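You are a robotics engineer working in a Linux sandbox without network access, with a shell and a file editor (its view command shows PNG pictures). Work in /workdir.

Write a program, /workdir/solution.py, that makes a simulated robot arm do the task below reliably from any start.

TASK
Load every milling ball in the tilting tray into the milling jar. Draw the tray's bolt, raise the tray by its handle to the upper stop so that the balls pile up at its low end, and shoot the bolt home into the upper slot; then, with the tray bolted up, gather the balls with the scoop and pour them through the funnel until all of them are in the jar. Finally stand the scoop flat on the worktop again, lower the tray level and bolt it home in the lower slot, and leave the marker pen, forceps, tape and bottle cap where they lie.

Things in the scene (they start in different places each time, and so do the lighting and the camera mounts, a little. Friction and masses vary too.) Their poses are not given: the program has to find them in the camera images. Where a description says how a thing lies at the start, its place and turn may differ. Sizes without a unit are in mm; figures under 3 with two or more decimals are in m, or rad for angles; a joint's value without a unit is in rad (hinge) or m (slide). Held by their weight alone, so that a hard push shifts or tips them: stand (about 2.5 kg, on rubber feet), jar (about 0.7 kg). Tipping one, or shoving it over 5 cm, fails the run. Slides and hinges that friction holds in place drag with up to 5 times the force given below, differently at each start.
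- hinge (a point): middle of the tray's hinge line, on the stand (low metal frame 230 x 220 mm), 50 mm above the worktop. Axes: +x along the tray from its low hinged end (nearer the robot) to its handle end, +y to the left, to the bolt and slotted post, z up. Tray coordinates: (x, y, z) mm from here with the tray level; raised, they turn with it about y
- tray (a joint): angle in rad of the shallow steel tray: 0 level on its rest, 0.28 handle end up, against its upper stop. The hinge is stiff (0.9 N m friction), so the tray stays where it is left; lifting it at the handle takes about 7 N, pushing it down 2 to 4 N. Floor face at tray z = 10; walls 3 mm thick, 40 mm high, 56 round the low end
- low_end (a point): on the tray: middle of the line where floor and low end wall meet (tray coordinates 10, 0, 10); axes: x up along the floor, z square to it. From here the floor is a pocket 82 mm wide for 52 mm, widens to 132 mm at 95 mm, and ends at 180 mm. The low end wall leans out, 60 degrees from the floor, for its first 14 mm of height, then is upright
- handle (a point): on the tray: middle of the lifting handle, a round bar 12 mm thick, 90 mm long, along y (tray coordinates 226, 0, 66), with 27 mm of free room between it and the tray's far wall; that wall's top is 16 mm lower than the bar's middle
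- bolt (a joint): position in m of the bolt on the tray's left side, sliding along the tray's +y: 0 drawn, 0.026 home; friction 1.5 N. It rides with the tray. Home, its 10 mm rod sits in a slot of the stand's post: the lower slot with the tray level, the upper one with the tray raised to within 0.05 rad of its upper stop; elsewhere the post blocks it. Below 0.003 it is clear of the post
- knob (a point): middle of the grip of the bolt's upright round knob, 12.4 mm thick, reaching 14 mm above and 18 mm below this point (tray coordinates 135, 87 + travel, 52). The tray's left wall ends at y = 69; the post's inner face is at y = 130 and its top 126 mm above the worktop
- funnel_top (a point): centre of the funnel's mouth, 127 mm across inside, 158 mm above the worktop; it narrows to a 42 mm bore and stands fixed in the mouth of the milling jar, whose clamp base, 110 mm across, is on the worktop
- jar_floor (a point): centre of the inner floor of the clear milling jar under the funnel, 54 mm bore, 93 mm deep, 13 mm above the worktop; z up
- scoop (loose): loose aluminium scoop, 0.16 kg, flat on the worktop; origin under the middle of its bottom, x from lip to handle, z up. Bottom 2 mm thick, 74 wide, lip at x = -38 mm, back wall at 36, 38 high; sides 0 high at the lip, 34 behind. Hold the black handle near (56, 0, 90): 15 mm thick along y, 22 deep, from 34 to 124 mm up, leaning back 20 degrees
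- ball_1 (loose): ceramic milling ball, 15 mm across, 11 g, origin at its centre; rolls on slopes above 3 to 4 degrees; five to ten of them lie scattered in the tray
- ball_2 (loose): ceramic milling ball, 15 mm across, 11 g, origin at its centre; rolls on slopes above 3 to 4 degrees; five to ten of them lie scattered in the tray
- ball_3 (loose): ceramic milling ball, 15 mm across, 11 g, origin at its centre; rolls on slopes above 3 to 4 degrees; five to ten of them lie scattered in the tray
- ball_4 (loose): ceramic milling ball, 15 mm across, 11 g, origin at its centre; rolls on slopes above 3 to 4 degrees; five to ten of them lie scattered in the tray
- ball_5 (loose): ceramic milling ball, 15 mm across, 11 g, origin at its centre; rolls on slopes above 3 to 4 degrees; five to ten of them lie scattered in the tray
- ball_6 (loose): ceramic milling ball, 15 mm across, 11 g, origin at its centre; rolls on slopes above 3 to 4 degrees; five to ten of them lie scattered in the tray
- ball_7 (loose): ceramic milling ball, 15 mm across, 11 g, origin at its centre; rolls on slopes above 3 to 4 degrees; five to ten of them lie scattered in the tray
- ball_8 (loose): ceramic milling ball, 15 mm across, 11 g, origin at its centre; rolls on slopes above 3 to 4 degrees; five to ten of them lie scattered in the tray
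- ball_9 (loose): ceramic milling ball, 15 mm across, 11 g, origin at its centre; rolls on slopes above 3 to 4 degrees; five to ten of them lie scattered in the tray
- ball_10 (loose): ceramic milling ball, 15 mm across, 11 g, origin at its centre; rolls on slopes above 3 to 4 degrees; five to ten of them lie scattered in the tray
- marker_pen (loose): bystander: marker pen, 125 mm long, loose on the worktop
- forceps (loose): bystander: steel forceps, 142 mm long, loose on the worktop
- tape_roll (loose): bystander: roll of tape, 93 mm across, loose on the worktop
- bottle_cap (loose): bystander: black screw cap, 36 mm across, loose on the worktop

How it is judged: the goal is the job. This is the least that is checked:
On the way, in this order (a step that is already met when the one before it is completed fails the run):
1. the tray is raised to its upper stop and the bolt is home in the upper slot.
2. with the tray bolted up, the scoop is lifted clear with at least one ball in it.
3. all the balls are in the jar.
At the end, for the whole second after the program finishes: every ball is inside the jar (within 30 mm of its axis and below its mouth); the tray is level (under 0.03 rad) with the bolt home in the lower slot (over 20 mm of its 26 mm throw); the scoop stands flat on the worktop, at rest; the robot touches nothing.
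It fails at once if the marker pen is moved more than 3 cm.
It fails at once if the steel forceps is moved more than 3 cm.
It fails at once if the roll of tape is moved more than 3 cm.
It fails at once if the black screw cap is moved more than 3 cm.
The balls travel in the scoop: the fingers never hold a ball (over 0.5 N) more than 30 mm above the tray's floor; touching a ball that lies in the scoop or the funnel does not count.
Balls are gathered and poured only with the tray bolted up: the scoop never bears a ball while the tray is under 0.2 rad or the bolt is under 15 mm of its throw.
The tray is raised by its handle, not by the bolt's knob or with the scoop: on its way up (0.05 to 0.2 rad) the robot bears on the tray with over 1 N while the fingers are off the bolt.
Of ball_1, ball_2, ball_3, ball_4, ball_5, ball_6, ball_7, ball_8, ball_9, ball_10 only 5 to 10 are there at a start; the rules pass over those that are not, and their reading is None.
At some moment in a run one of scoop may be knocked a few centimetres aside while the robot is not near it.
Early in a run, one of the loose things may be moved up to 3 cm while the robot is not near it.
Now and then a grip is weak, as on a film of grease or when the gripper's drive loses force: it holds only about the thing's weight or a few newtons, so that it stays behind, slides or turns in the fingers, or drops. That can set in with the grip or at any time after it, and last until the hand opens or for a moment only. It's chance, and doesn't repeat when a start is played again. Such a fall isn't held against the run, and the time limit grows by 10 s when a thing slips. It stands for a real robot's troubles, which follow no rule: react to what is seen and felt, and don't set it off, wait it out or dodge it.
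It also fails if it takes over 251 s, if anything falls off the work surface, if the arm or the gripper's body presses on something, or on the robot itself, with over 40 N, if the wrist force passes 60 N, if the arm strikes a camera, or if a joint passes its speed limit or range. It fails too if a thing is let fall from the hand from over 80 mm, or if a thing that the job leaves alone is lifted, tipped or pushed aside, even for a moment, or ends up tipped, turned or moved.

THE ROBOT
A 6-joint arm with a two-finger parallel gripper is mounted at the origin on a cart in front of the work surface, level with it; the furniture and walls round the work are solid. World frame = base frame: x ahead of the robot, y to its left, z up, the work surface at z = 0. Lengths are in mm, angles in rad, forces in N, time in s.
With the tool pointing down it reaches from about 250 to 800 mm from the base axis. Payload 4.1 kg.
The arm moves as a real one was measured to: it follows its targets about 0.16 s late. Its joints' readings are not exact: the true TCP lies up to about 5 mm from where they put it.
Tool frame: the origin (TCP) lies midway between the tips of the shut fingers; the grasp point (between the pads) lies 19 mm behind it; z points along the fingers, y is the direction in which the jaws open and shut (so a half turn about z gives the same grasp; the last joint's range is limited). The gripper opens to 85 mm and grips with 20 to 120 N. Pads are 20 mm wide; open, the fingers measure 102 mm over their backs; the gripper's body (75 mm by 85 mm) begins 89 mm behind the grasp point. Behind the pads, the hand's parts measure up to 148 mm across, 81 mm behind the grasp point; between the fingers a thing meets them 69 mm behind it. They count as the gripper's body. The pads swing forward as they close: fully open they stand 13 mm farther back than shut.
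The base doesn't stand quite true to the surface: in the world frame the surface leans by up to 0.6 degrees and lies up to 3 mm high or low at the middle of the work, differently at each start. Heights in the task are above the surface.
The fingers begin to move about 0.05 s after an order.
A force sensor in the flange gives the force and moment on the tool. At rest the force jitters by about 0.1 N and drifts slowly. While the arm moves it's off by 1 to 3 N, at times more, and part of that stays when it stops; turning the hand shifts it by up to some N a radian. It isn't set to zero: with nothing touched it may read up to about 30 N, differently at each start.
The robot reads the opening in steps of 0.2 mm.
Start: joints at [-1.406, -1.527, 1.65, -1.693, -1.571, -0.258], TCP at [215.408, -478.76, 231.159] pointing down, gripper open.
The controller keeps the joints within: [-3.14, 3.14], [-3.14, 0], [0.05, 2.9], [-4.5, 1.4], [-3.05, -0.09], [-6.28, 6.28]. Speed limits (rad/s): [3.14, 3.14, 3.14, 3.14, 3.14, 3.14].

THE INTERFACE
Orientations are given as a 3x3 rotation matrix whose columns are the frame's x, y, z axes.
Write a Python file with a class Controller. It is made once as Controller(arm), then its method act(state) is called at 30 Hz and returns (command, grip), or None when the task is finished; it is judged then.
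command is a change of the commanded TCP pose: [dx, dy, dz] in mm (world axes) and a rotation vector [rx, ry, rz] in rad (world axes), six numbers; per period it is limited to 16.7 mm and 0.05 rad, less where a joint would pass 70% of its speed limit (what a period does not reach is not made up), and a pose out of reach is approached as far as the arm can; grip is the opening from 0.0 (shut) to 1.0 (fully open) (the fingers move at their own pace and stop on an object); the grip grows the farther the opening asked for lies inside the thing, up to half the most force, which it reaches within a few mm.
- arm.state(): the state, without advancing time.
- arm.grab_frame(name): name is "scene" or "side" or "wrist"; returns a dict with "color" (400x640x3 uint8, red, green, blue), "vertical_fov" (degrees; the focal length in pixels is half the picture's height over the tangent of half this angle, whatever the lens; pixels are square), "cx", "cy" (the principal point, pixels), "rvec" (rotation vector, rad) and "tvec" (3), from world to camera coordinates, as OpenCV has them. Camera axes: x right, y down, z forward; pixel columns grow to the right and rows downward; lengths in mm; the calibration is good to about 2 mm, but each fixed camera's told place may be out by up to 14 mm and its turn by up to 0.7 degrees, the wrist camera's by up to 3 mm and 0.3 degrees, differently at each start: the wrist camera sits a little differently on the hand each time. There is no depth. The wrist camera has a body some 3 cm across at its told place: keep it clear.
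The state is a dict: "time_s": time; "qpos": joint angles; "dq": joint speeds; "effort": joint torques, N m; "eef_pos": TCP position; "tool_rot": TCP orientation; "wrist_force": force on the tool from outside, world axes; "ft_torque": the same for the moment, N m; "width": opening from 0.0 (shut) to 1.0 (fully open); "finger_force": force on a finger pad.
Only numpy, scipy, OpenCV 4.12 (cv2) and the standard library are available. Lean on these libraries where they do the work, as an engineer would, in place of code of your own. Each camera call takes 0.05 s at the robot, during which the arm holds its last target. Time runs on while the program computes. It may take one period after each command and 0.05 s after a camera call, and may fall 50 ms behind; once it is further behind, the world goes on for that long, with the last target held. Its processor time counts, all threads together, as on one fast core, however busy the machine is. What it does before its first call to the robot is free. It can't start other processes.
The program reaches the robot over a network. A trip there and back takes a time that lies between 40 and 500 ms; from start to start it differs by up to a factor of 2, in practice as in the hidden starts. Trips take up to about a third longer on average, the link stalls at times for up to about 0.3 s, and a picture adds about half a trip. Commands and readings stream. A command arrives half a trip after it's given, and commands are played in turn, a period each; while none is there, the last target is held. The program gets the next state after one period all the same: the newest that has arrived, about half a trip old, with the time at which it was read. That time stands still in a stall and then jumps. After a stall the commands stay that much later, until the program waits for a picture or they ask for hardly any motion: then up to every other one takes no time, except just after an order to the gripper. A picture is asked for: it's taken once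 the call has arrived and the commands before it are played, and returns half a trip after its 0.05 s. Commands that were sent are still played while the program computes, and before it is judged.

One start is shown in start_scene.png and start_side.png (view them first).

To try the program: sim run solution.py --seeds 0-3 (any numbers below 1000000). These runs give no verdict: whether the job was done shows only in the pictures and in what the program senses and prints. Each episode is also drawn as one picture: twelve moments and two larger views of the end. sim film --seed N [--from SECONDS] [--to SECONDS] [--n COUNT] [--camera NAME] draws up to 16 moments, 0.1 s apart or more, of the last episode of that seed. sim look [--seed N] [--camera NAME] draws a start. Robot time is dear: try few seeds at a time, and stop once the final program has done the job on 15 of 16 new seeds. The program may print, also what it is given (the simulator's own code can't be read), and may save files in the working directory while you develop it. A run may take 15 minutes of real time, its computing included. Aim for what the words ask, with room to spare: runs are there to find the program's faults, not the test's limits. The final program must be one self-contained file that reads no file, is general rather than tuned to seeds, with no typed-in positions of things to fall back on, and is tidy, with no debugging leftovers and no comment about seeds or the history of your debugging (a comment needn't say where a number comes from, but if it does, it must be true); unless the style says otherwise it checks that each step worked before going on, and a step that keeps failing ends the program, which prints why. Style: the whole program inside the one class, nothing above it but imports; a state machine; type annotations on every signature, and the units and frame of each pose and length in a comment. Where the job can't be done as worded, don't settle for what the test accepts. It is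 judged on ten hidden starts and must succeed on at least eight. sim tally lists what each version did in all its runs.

```bash
cd /workdir; ls -la; sim --help; nproc; python3 -c "import numpy,scipy,cv2;print(numpy.__version__,scipy.__version__,cv2.__version__)"
```

View /workdir/start_scene.png

View /workdir/start_side.png

```text
total 772
drwxr-xr-x  3 agent agent   4096 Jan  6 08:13 .
drwxr-xr-x 23 root  root    4096 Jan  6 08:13 ..
drwxr-xr-x  2 agent agent   4096 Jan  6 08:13 pics
-rw-r--r--  1 agent agent 453221 Jan  1  1970 start_scene.png
-rw-r--r--  1 agent agent 320225 Jan  1  1970 start_side.png
usage: sim [-h] {run,look,film,tally} ...

positional arguments:
  {run,look,film,tally}

options:
  -h, --help            show this help message and exit
4
2.3.5 1.16.1 4.12.0
```

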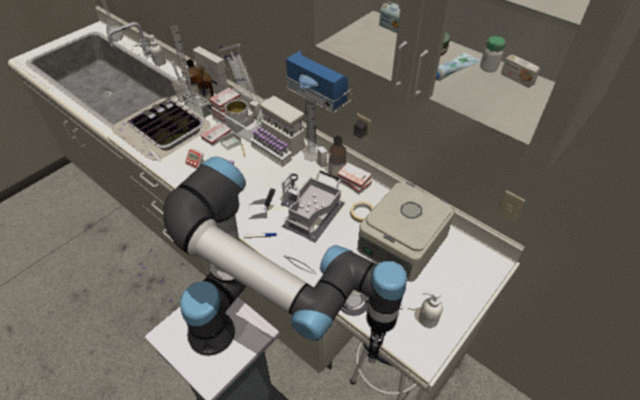

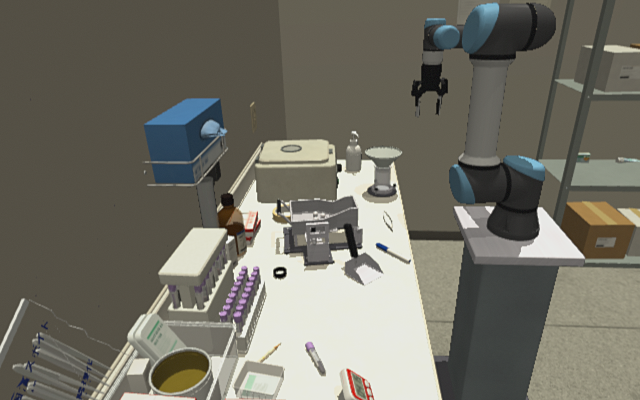

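```bash
cd /workdir; for c in run look film tally; do sim $c --help; done; ls pics; for s in 0 1 2 3 4 5; do sim look --seed $s; done; ls pics
```

```text
usage: sim run [-h] [--seeds SEEDS] [--film] program

positional arguments:
  program

options:
  -h, --help     show this help message and exit
  --seeds SEEDS
  --film
usage: sim look [-h] [--seed SEED] [--camera CAMERA]

options:
  -h, --help       show this help message and exit
  --seed SEED
  --camera CAMERA
usage: sim film [-h] [--seed SEED] [--from START] [--to STOP] [--n N]
                [--camera CAMERA]

options:
  -h, --help       show this help message and exit
  --seed SEED
  --from START
  --to STOP
  --n N
  --camera CAMERA
usage: sim tally [-h] [program]

positional arguments:
  program

options:
  -h, --help  show this help message and exit
picture: /workdir/pics/look_1.png
picture: /workdir/pics/look_2.png
picture: /workdir/pics/look_3.png
picture: /workdir/pics/look_4.png
picture: /workdir/pics/look_5.png
picture: /workdir/pics/look_6.png
look_1.png
look_2.png
look_3.png
look_4.png
look_5.png
look_6.png
```

```bash
cd /workdir; python3 -c "
import cv2,numpy as np
im=[cv2.imread(f'pics/look_{i}.png') for i in range(1,7)]
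print(im[0].shape)
cv2.imwrite('m.png',np.vstack([np.hstack(im[i:i+2]) for i in (0,2,4)]))"
```

View /workdir/m.png

```text
(400, 640, 3)
```

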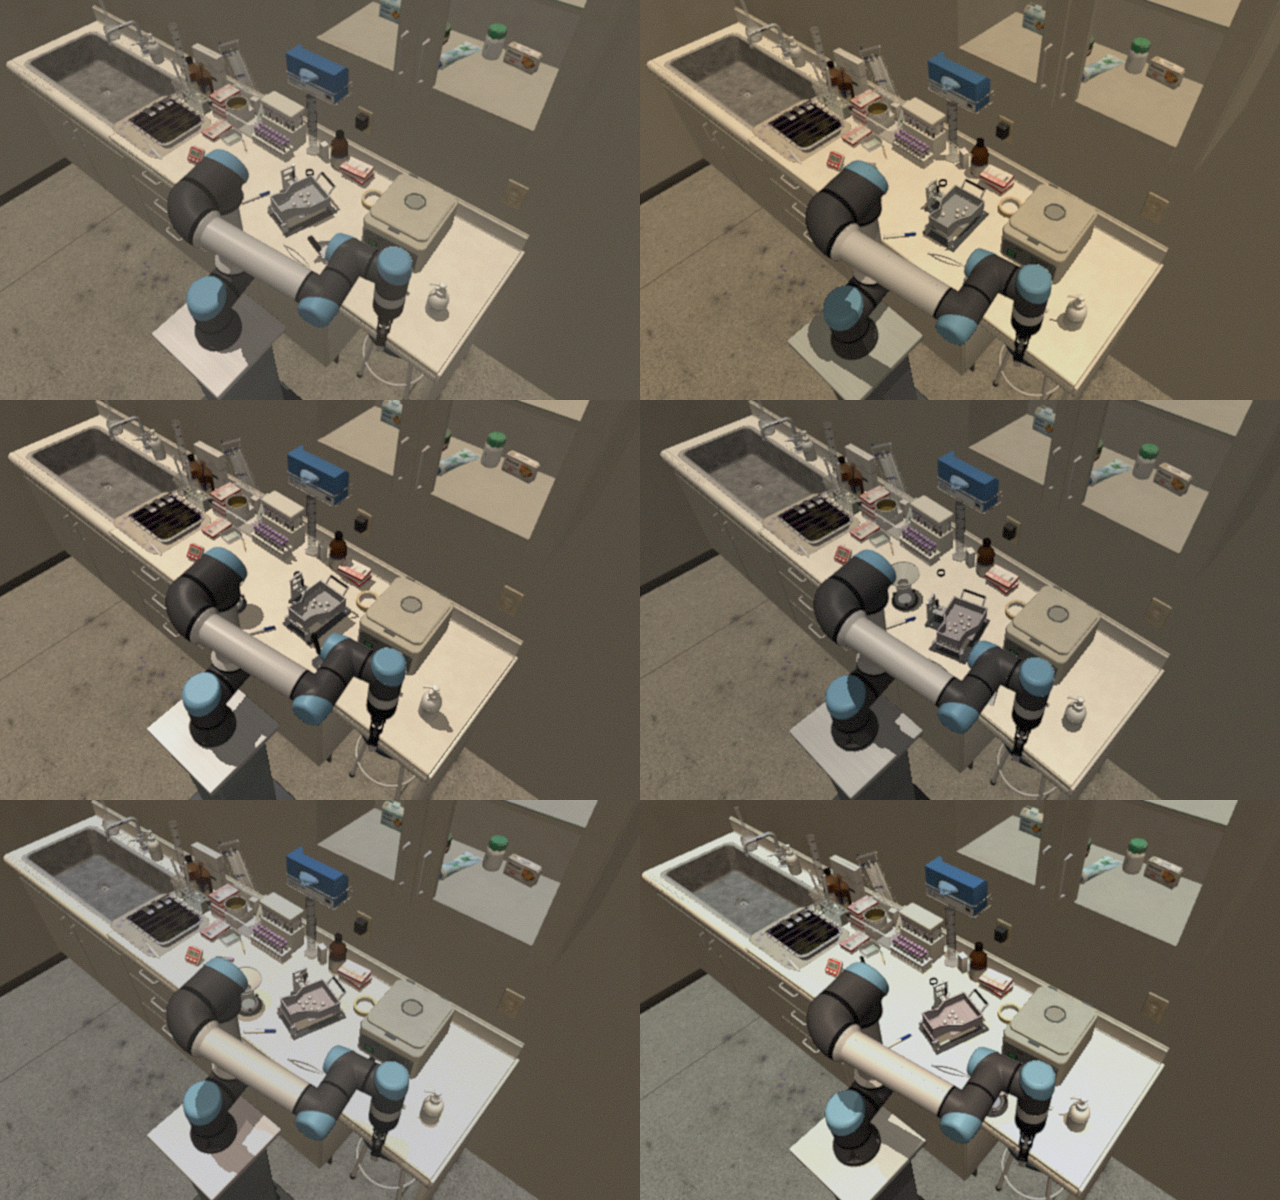

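```bash
cd /workdir; mkdir -p d; cat > probe.py <<'E'
import numpy as np, cv2, pickle
from scipy.spatial.transform import Rotation as Ro
np.set_printoptions(precision=3,suppress=True)
class Controller:
    def __init__(s,arm):
        s.arm=arm; s.g=s.run()
    def act(s,st):
        s.st=st
        return next(s.g,None)
    def run(s):
        print(s.st)
        for n in ('scene','side','wrist'):
            f=s.arm.grab_frame(n); R=cv2.Rodrigues(np.array(f['rvec'],float))[0]; c=-R.T@np.array(f['tvec'])
            print(n,{k:v for k,v in f.items() if k!='color'},c)
        Rt=np.array(s.st['tool_rot']); print(Rt.T@(c-s.st['eef_pos']),Rt.T@R.T)
        cv2.imwrite('d/w0.png',f['color'][...,::-1])
        for i in range(10):
            yield np.zeros(6),1.0
            print(s.st['time_s'])
E
sim run probe.py --seeds 0
```

```text
seed 0: ran (2.68 s)
  peaks (forces smoothed over 0.04 s; joint_speed as a share of its limit): {'wrist_N': 0.02, 'joint_speed': 0.0}
  printed:
    {'time_s': 0.0, 'qpos': array([-1.406, -1.527,  1.65 , -1.693, -1.571, -0.258]), 'dq': array([ 0.   , -0.   , -0.002, -0.   , -0.001, -0.   ]), 'effort': array([ -0.077, -24.496, -22.959,  -2.549,  -0.007,   0.013]), 'eef_pos': array([ 215.407, -478.758,  231.155]), 'tool_rot': array([[ 0.41 , -0.912, -0.   ],
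           [-0.912, -0.41 ,  0.   ],
           [-0.   , -0.   , -1.   ]]), 'wrist_force': array([  9.429,  17.854, -29.889]), 'ft_torque': array([ 0.561, -0.038,  0.155]), 'finger_force': 0.0, 'width': 1.0001170960187353}
    scene {'vertical_fov': 45.03248117592585, 'cx': 321.81443668714587, 'cy': 202.12945943935574, 'rvec': array([ 2.21 , -1.059,  0.357]), 'tvec': array([-327.696,  418.671, 1579.185])} [-322.852 -755.196 1449.807]
    side {'vertical_fov': 49.72275926081098, 'cx': 323.55530949777904, 'cy': 201.03648520196785, 'rvec': array([ 0.115, -2.607,  1.646]), 'tvec': array([ 565.367,  105.689, 1354.064])} [ 448.875 1224.106  681.451]
    wrist {'vertical_fov': 66.87482254277477, 'cx': 317.3402346764063, 'cy': 202.3134750267017, 'rvec': array([-0.644,  3.002,  0.362]), 'tvec': array([  6.421, 480.153, 549.521])} [ 250.534 -541.944  419.632]
    [  72.015   -6.111 -188.485] [[-0.    -0.971 -0.238]
     [ 1.    -0.    -0.001]
     [ 0.    -0.238  0.971]]
    0.8833
    0.925
    0.9583
    0.9917
    1.0083
    1.05
    1.0917
    1.1083
    1.1583
    1.1833
seed 0 drawn, picture: /workdir/pics/film_1_0.png
1 run
```

```bash
cd /workdir; cat > probe.py <<'E'
import numpy as np, cv2, pickle, time, os
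from scipy.spatial.transform import Rotation as Ro
np.set_printoptions(precision=3,suppress=True)
def rot(yaw,pitch):
    # yaw: direction opposite the camera; pitch>0 hand leans to +yaw direction
    return Ro.from_euler('z',yaw).as_matrix()@Ro.from_euler('y',pitch).as_matrix()@np.diag([-1.,1,-1])
class Controller:
    def __init__(s,arm):
        s.arm=arm; s.g=s.run(); s.fr=[]
    def act(s,st):
        s.st=st
        return next(s.g,None)
    def move(s,p,yaw,pitch,v=300,w=1.0):
        a=s.c.copy(); b=np.array([*p,yaw,pitch],float)
        T=max(np.linalg.norm(b[:3]-a[:3])/v,np.linalg.norm(b[3:]-a[3:])/w,0.3)*1.5
        n=int(T*30)+1
        for i in range(1,n+1):
            u=i/n;u=u*u*(3-2*u); c=a+(b-a)*u
            dr=Ro.from_matrix(rot(*c[3:])@s.R.T).as_rotvec(); s.R=rot(*c[3:])
            d=c[:3]-s.c[:3]; s.c=c
            yield np.r_[d,dr],1.0
        for i in range(20): yield np.zeros(6),1.0
    def snap(s,n='wrist'):
        t=s.st['time_s']
        f=s.arm.grab_frame(n); st=s.arm.state(); f['st']=st; f['name']=n; s.fr.append(f)
        R=cv2.Rodrigues(np.array(f['rvec'],float))[0]; c=-R.T@np.array(f['tvec']);Rt=st['tool_rot']
        print(t,st['time_s'],st['eef_pos']-s.c[:3],Rt.T@(c-st['eef_pos']),Ro.from_matrix(Rt.T@R.T).as_rotvec(),st['wrist_force'],st['qpos'])
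    def run(s):
        s.R=s.st['tool_rot']; yaw=np.arctan2(-s.R[1,0],-s.R[0,0]); print(yaw)
        s.c=np.r_[s.st['eef_pos'],yaw,0]
        s.snap('scene');s.snap('side')
        yield from s.move([260,-430,330],yaw,0)
        for p,y,pi in (([480,-220,330],0,-0.24),([500,0,330],0,-0.24),([480,220,330],0,-0.24),([560,0,200],0,-0.24),([540,60,200],0.0,0.1),([560,0,200],1.57,0),([560,0,200],3.14,0)):
            yield from s.move(p,y,pi)
            s.snap()
        s.snap('scene');s.snap('side')
        k=len([x for x in os.listdir('d') if x.startswith('p')])
        pickle.dump(s.fr,open(f'd/p{k}_{os.getpid()}.pkl','wb')); print(k,os.getpid())
E
sim run probe.py --seeds 0; ls d
cat > show.py <<'E'
import sys,pickle,cv2,numpy as np
fr=pickle.load(open(sys.argv[1],'rb'))
idx=[int(i) for i in sys.argv[2].split(',')]
im=[fr[i]['color'][...,::-1] for i in idx]
if len(im)%2: im.append(im[0]*0)
cv2.imwrite('m.png',np.vstack([np.hstack(im[i:i+2]) for i in range(0,len(im),2)]))
E
python3 show.py d/p0*.pkl 2,3,4,5,6,7,8,10
```

View /workdir/m.png

```text
seed 0: ran (22.67 s)
  peaks (forces smoothed over 0.04 s; joint_speed as a share of its limit): {'wrist_N': 1.43, 'joint_speed': 0.37}
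  printed:
    1.9936006549561704
    0.0 0.225 [ 0.001 -0.004  0.006] [   31.123   604.263 -1218.661] [ 0.713 -0.128 -0.243] [  9.602  17.876 -30.   ] [-1.406 -1.527  1.65  -1.693 -1.571 -0.258]
    0.0 0.5583 [0. 0. 0.] [-1457.174  -911.62   -450.127] [0.76  1.051 1.674] [  9.189  17.764 -29.801] [-1.406 -1.527  1.65  -1.693 -1.571 -0.258]
    5.5167 5.8333 [ 0.001 -0.002  0.009] [  72.016   -6.114 -188.477] [-0.188 -0.189  1.563] [ 11.776  10.519 -29.294] [-0.79  -1.682  1.612 -1.672 -1.401  2.366]
    7.6417 7.9667 [0.    0.001 0.006] [  72.015   -6.115 -188.479] [-0.188 -0.189  1.563] [ 12.79   10.67  -29.616] [-0.319 -1.768  1.699 -1.729 -1.496  2.831]
    9.775 10.0833 [ 0.001 -0.002  0.004] [  72.016   -6.116 -188.479] [-0.188 -0.189  1.563] [ 12.103  10.003 -29.163] [ 0.202 -1.68   1.626 -1.753 -1.618  3.338]
    12.1167 12.4417 [-0.002 -0.003  0.001] [  72.015   -6.108 -188.482] [-0.188 -0.189  1.563] [ 12.488  11.334 -29.51 ] [-0.279 -1.583  1.871 -2.089 -1.505  2.87 ]
    13.6333 13.9667 [ 0.    -0.003  0.002] [  72.016   -6.114 -188.478] [-0.188 -0.189  1.563] [ 11.705  10.773 -30.503] [-0.131 -1.401  1.567 -1.638 -1.584  3.011]
    16.9917 17.325 [-0.001 -0.002  0.   ] [  72.013   -6.112 -188.484] [-0.188 -0.189  1.563] [ 10.791  17.625 -30.726] [-0.242 -1.431  1.625 -1.764 -1.571  1.33 ]
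    20.3583 20.6833 [ 0.002 -0.003  0.008] [  72.016   -6.112 -188.475] [-0.188 -0.189  1.563] [  4.676  16.67  -29.778] [-0.242 -1.431  1.625 -1.764 -1.571 -0.24 ]
    20.3583 20.9833 [ 0.002 -0.003  0.008] [ -881.629   756.611 -1249.806] [0.689 0.287 0.852] [  4.56   16.694 -29.772] [-0.242 -1.431  1.625 -1.764 -1.571 -0.24 ]
    20.3583 21.275 [ 0.002 -0.003  0.008] [ -113.074 -1223.926  -481.454] [0.087 1.636 2.591] [  4.634  16.928 -29.882] [-0.242 -1.431  1.625 -1.764 -1.571 -0.24 ]
    0 992
seed 0 drawn, picture: /workdir/pics/film_2_0.png
1 run
p0_992.pkl
w0.png
```

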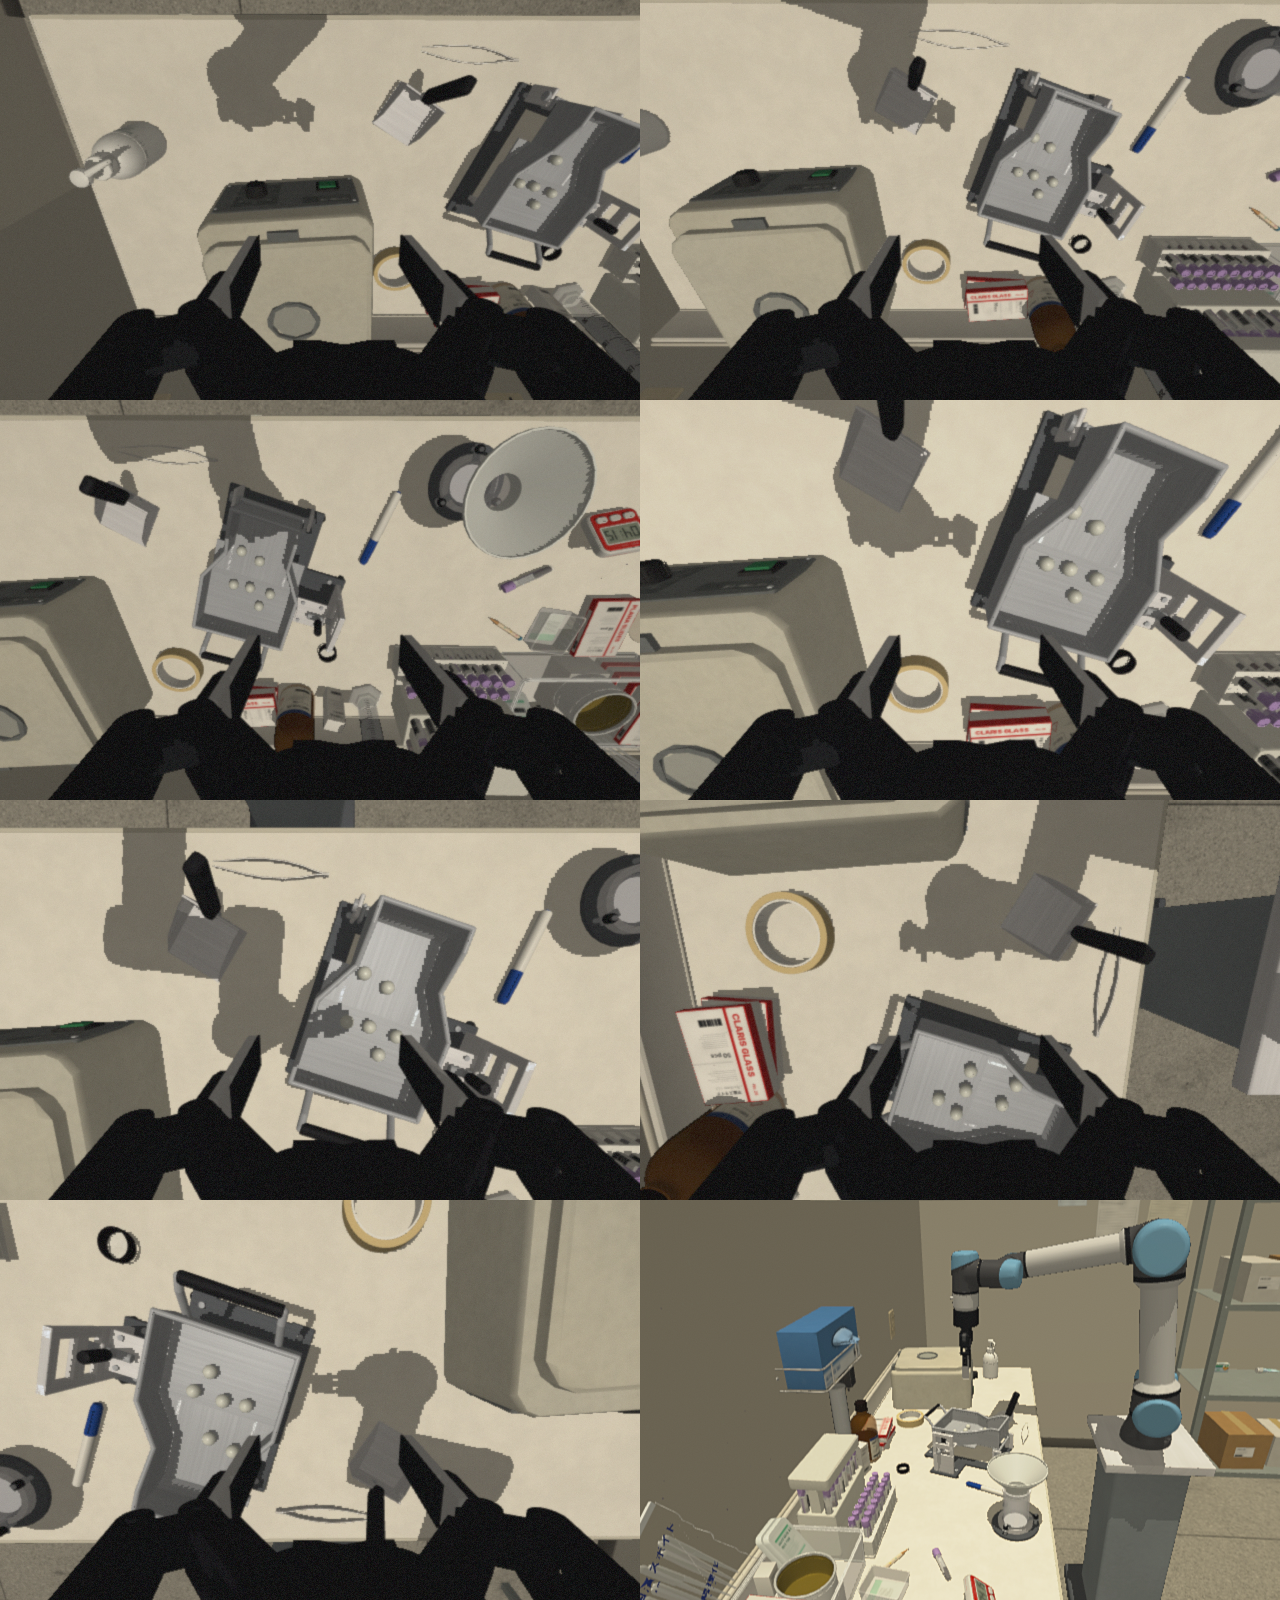

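```bash
cd /workdir; python3 -c "
import pickle,cv2,numpy as np,glob
fr=pickle.load(open(glob.glob('d/p0*')[0],'rb'))
z=lambda i,x,y,w,h,k:cv2.resize(fr[i]['color'][y:y+h,x:x+w,::-1],None,fx=k,fy=k,interpolation=cv2.INTER_CUBIC)
cv2.imwrite('m.png',np.vstack([np.hstack([z(6,260,70,280,280,3),z(8,30,50,280,280,3)]),np.hstack([z(4,180,70,210,210,4),z(2,350,30,140,140,6)])]))
"; for s in $(seq 6 21); do sim look --seed $s --camera side >/dev/null; done; python3 -c "
import cv2,numpy as np
im=[cv2.resize(cv2.imread(f'pics/look_{i}.png')[110:350,200:480],None,fx=1.5,fy=1.5) for i in range(7,23)]
cv2.imwrite('m2.png',np.vstack([np.hstack(im[i:i+4]) for i in (0,4,8,12)]))"
```

View /workdir/m.png

View /workdir/m2.png

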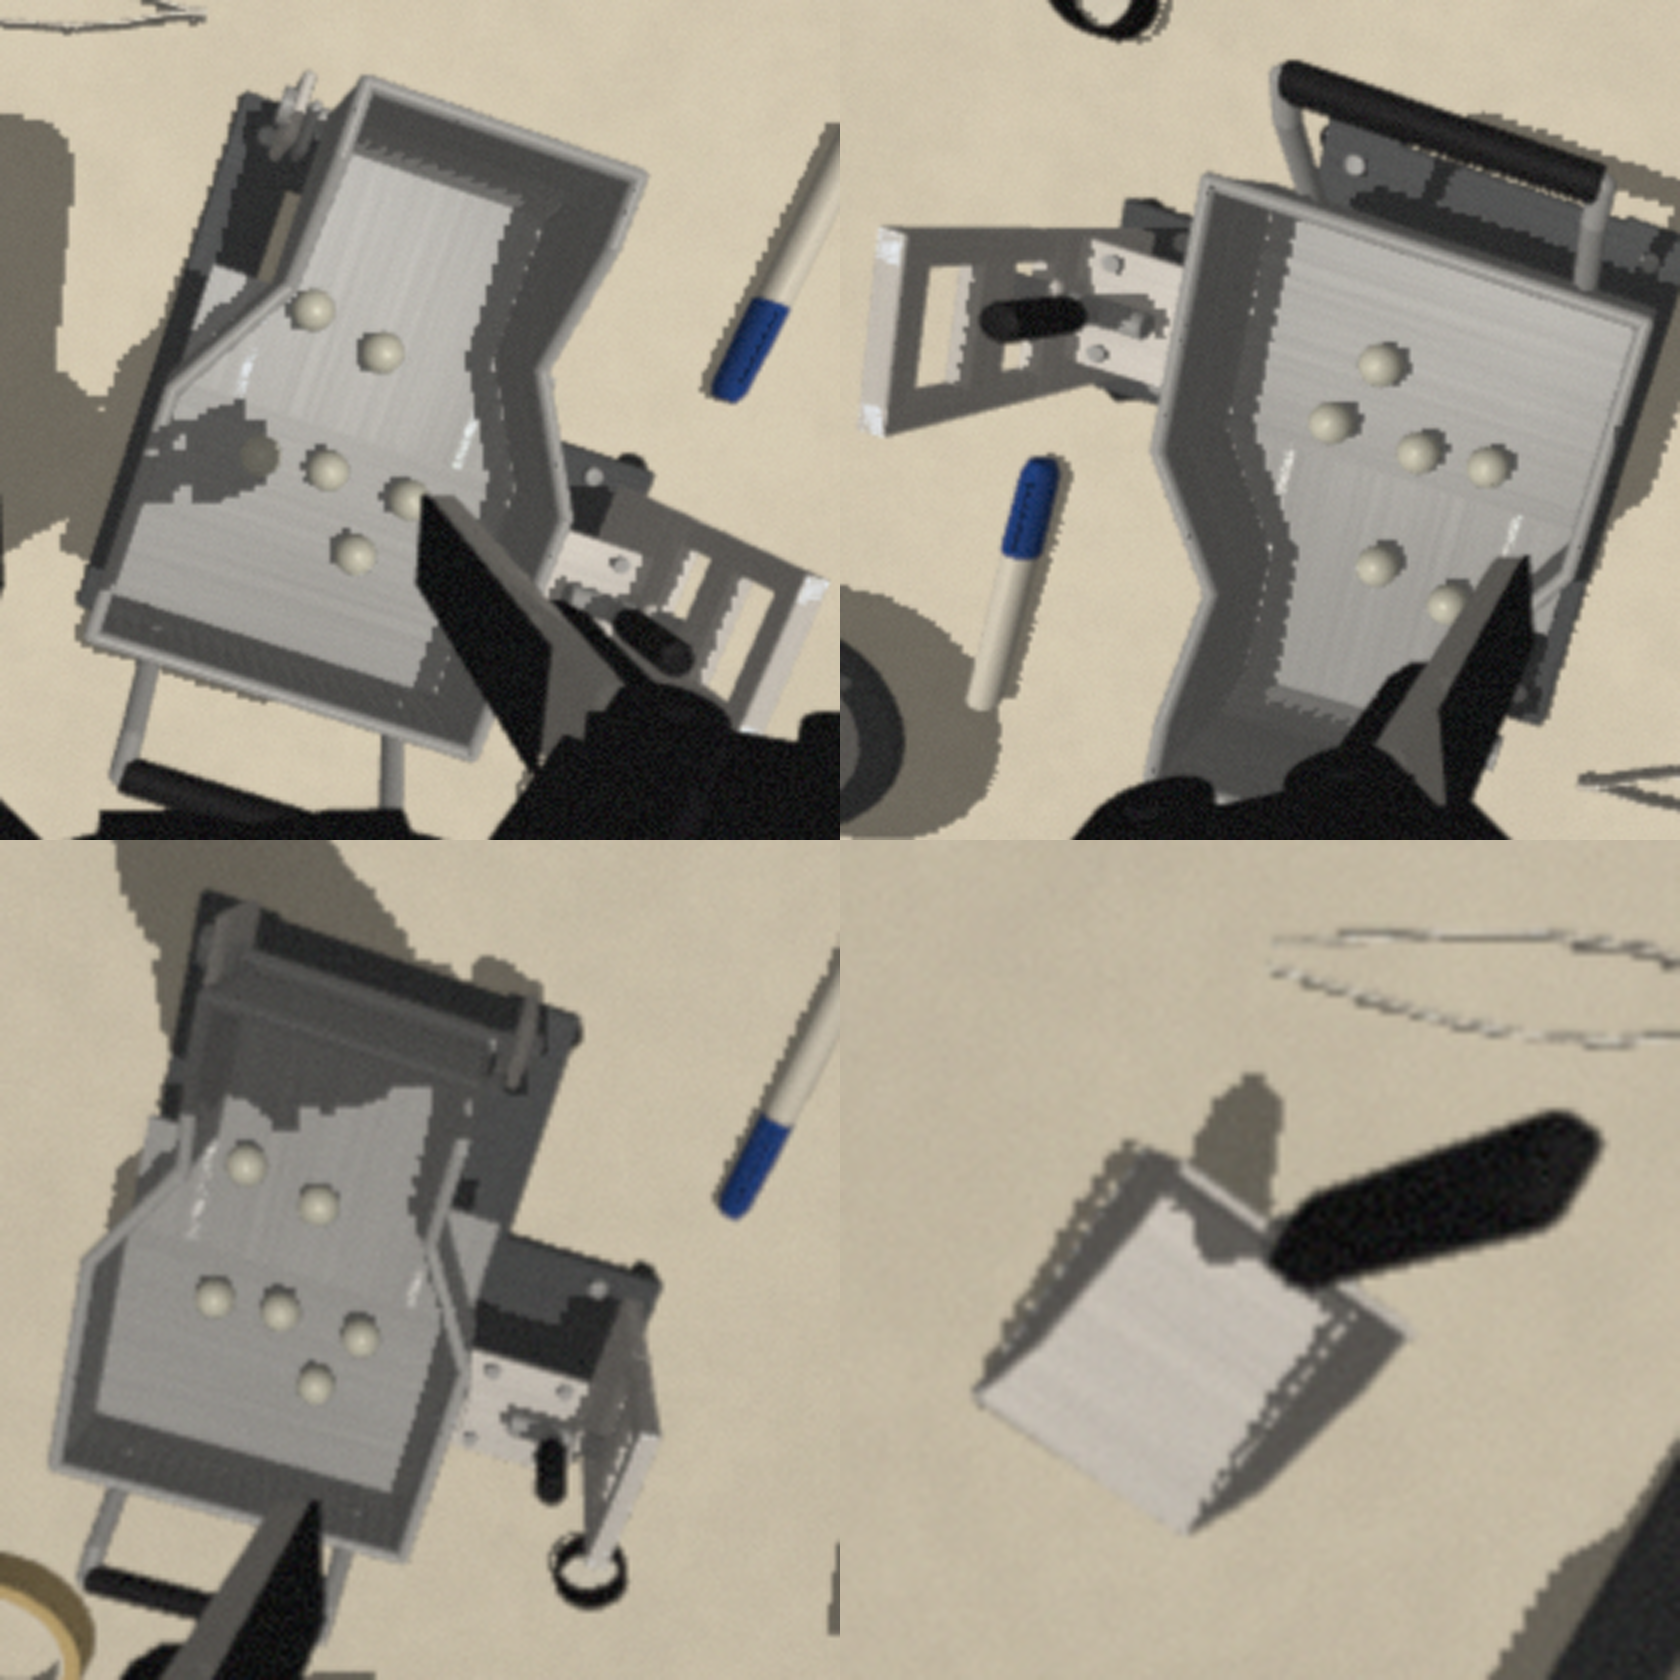

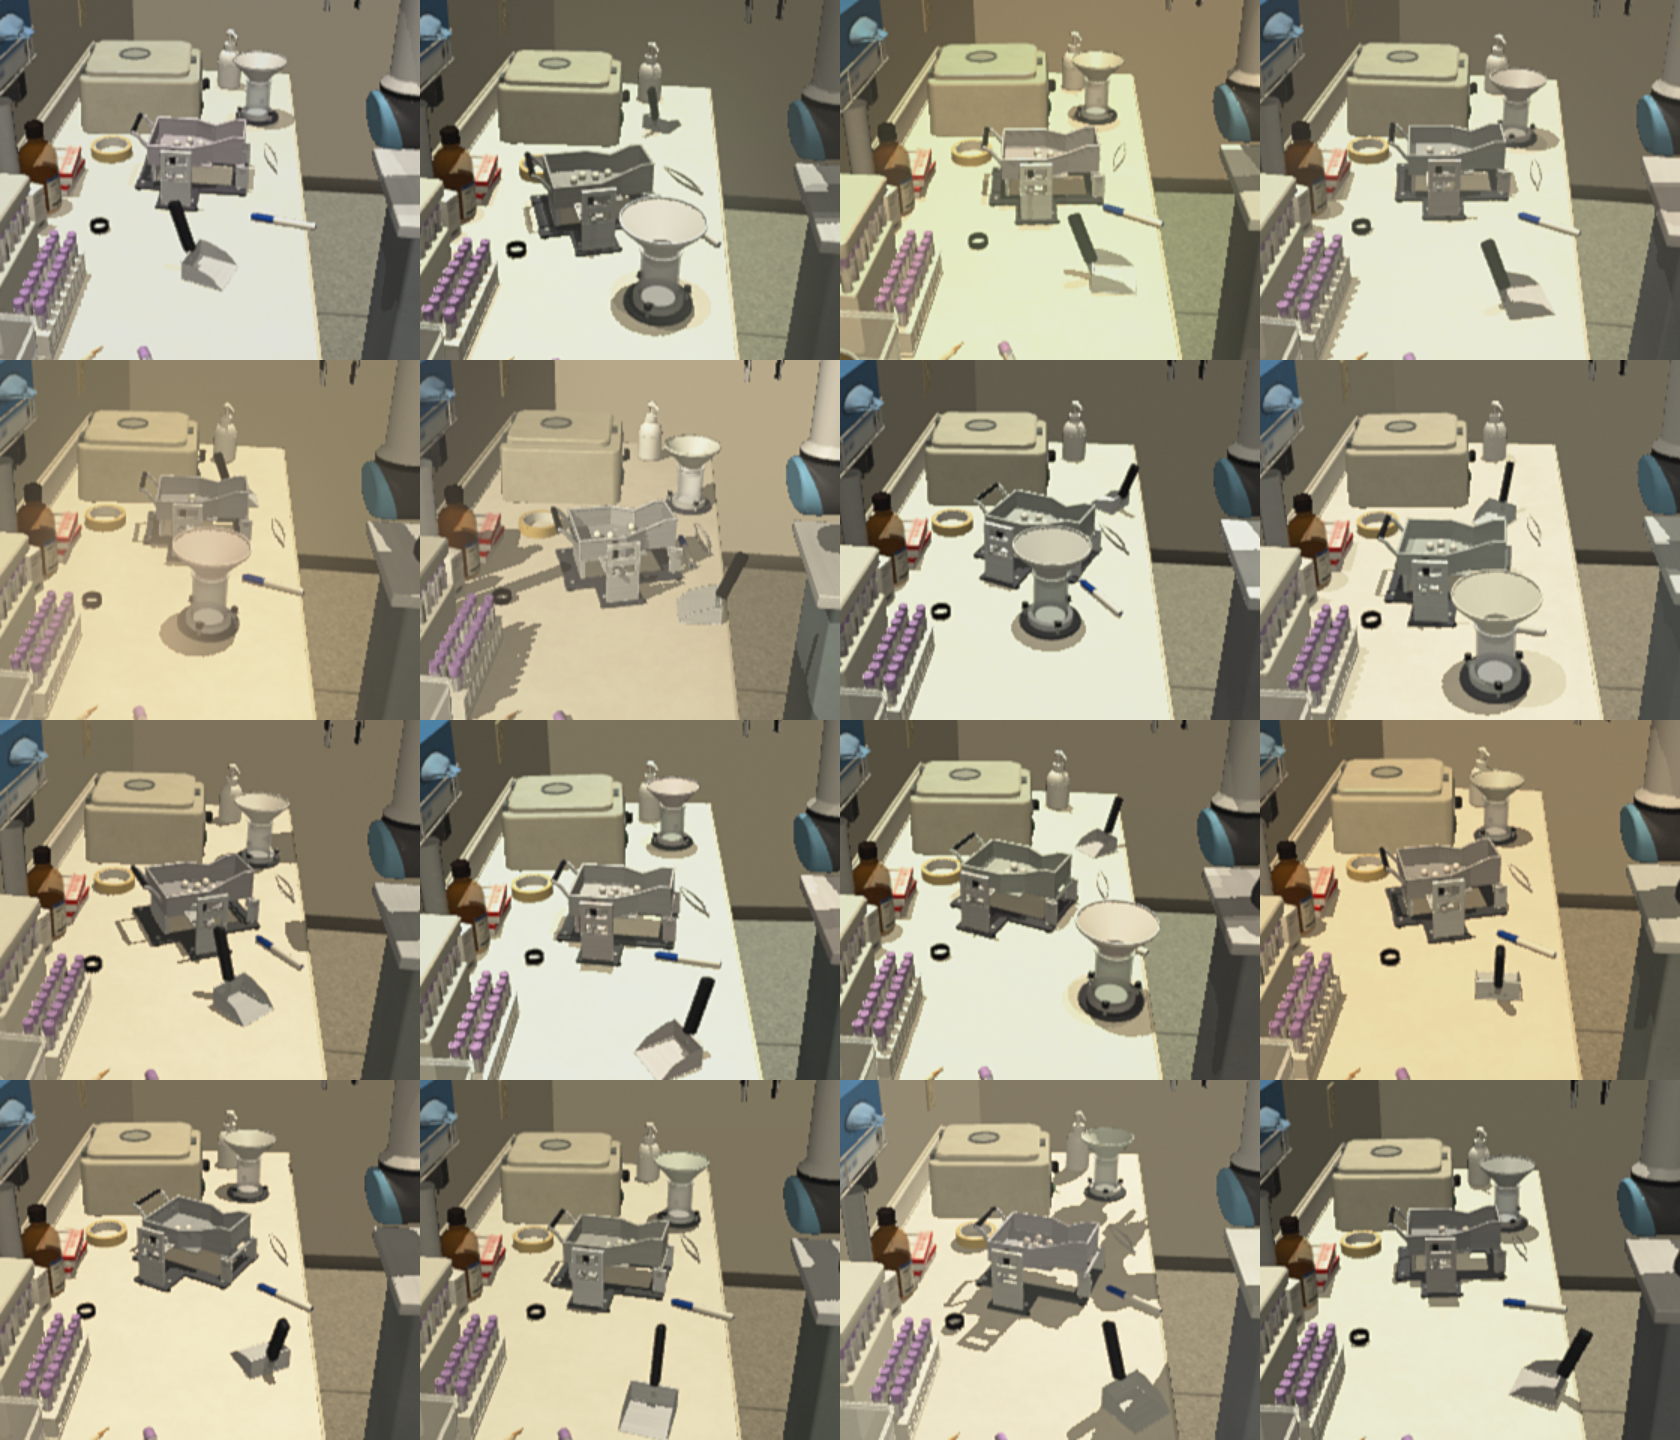

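```bash
cd /workdir; python3 - <<'E'
s=open('probe.py').read()
a=s.index("        s.snap('scene');s.snap('side')\n        yield"); b=s.index("        k=len(")
s=s[:a]+"""        yield from s.move([260,-430,380],yaw,0)
        for p,y,pi in (([540,-300,380],0,0),([560,-100,380],0,0),([560,100,380],0,0),([540,300,380],0,0),([640,40,240],0,0),([600,-20,220],0,0.1)):
            yield from s.move(p,y,pi)
            s.snap()
        s.snap('scene');s.snap('side')
"""+s[b:]
s=s.replace("print(t,st['time_s']","if len(s.fr)==1: print(f['vertical_fov'],f['cx'],f['cy'],t,st['time_s']")
open('probe.py','w').write(s)
E
for s in 8 10 11 13 15 20; do sim run probe.py --seeds $s | grep -v peaks; mv d/p1_* d/s$s.pkl; done; ls d
python3 -c "
import pickle,cv2,numpy as np
rows=[]
for s in (8,10,11,13,15,20):
    fr=pickle.load(open(f'd/s{s}.pkl','rb')); rows.append(np.hstack([fr[i]['color'][:330,:,::-1] for i in (0,3,4)]))
cv2.imwrite('m.png',np.vstack(rows))"
```

View /workdir/m.png

```text
seed 8: stopped at 6.36 s: the arm or the gripper's body pressed on something with over 40 N (arm wrist2 on wall_cabinet_c21) (6.36 s)
  printed:
    1.993588654662052
    66.87482254277477 317.3402346764063 202.3134750267017 5.0917 5.35 [-0.005  0.001 -0.001] [  72.022   -6.124 -188.472] [-0.188 -0.189  1.563] [-0.285  6.795 15.545] [-0.726 -1.26   0.946 -1.257 -1.571  2.416]
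seed 8 drawn, picture: /workdir/pics/film_3_8.png
1 run
seed 10: stopped at 6.57 s: the arm or the gripper's body pressed on something with over 40 N (arm wrist2 on wall_cabinet_c21) (6.57 s)
  printed:
    1.9935886549561115
    66.87482254277477 317.3402346764063 202.3134750267017 5.1167 5.3333 [-0.003 -0.001  0.004] [  72.013   -6.113 -188.478] [-0.188 -0.189  1.563] [ 6.983 31.567 17.606] [-0.726 -1.26   0.946 -1.257 -1.571  2.416]
seed 10 drawn, picture: /workdir/pics/film_4_10.png
1 run
seed 11: stopped at 6.18 s: the arm or the gripper's body pressed on something with over 40 N (arm wrist2 on wall_cabinet_c18) (6.18 s)
  printed:
    1.9935886549561115
    66.87482254277477 317.3402346764063 202.3134750267017 5.1 5.3667 [-0.001 -0.003  0.009] [  72.014   -6.115 -188.469] [-0.188 -0.189  1.563] [-14.786  10.98  -10.459] [-0.726 -1.26   0.946 -1.257 -1.571  2.416]
seed 11 drawn, picture: /workdir/pics/film_5_11.png
1 run
seed 13: stopped at 6.41 s: the arm or the gripper's body pressed on something with over 40 N (arm wrist2 on wall_cabinet_c21) (6.41 s)
  printed:
    1.9935886549561115
    66.87482254277477 317.3402346764063 202.3134750267017 5.1167 5.3417 [-0.003 -0.001  0.004] [  72.014   -6.115 -188.472] [-0.188 -0.189  1.563] [-1.465 42.309 11.516] [-0.726 -1.26   0.946 -1.257 -1.571  2.416]
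seed 13 drawn, picture: /workdir/pics/film_6_13.png
1 run
seed 15: stopped at 6.27 s: the arm or the gripper's body pressed on something with over 40 N (arm wrist2 on wall_cabinet_c21) (6.27 s)
  printed:
    1.9935886549561115
    66.87482254277477 317.3402346764063 202.3134750267017 5.0917 5.3833 [-0.001 -0.003  0.009] [  72.015   -6.115 -188.477] [-0.188 -0.189  1.563] [-3.661 -5.755  8.444] [-0.726 -1.26   0.946 -1.257 -1.571  2.416]
seed 15 drawn, picture: /workdir/pics/film_7_15.png
1 run
seed 20: stopped at 6.17 s: the arm or the gripper's body pressed on something with over 40 N (arm wrist2 on wall_cabinet_c18) (6.17 s)
  printed:
    1.9935886549561115
    66.87482254277477 317.3402346764063 202.3134750267017 5.0917 5.375 [-0.001 -0.003 -0.003] [  72.02    -6.113 -188.486] [-0.188 -0.189  1.563] [23.874 -8.411  4.346] [-0.726 -1.26   0.946 -1.257 -1.571  2.416]
seed 20 drawn, picture: /workdir/pics/film_8_20.png
1 run
p0_992.pkl
w0.png
mv: cannot stat 'd/p1_*': No such file or directory
mv: cannot stat 'd/p1_*': No such file or directory
mv: cannot stat 'd/p1_*': No such file or directory
mv: cannot stat 'd/p1_*': No such file or directory
mv: cannot stat 'd/p1_*': No such file or directory
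mv: cannot stat 'd/p1_*': No such file or directory
Traceback (most recent call last):
  File "<string>", line 5, in <module>
    fr=pickle.load(open(f'd/s{s}.pkl','rb')); rows.append(np.hstack([fr[i]['color'][:330,:,::-1] for i in (0,3,4)]))
                   ~~~~^^^^^^^^^^^^^^^^^^^^
FileNotFoundError: [Errno 2] No such file or directory: 'd/s8.pkl'
```

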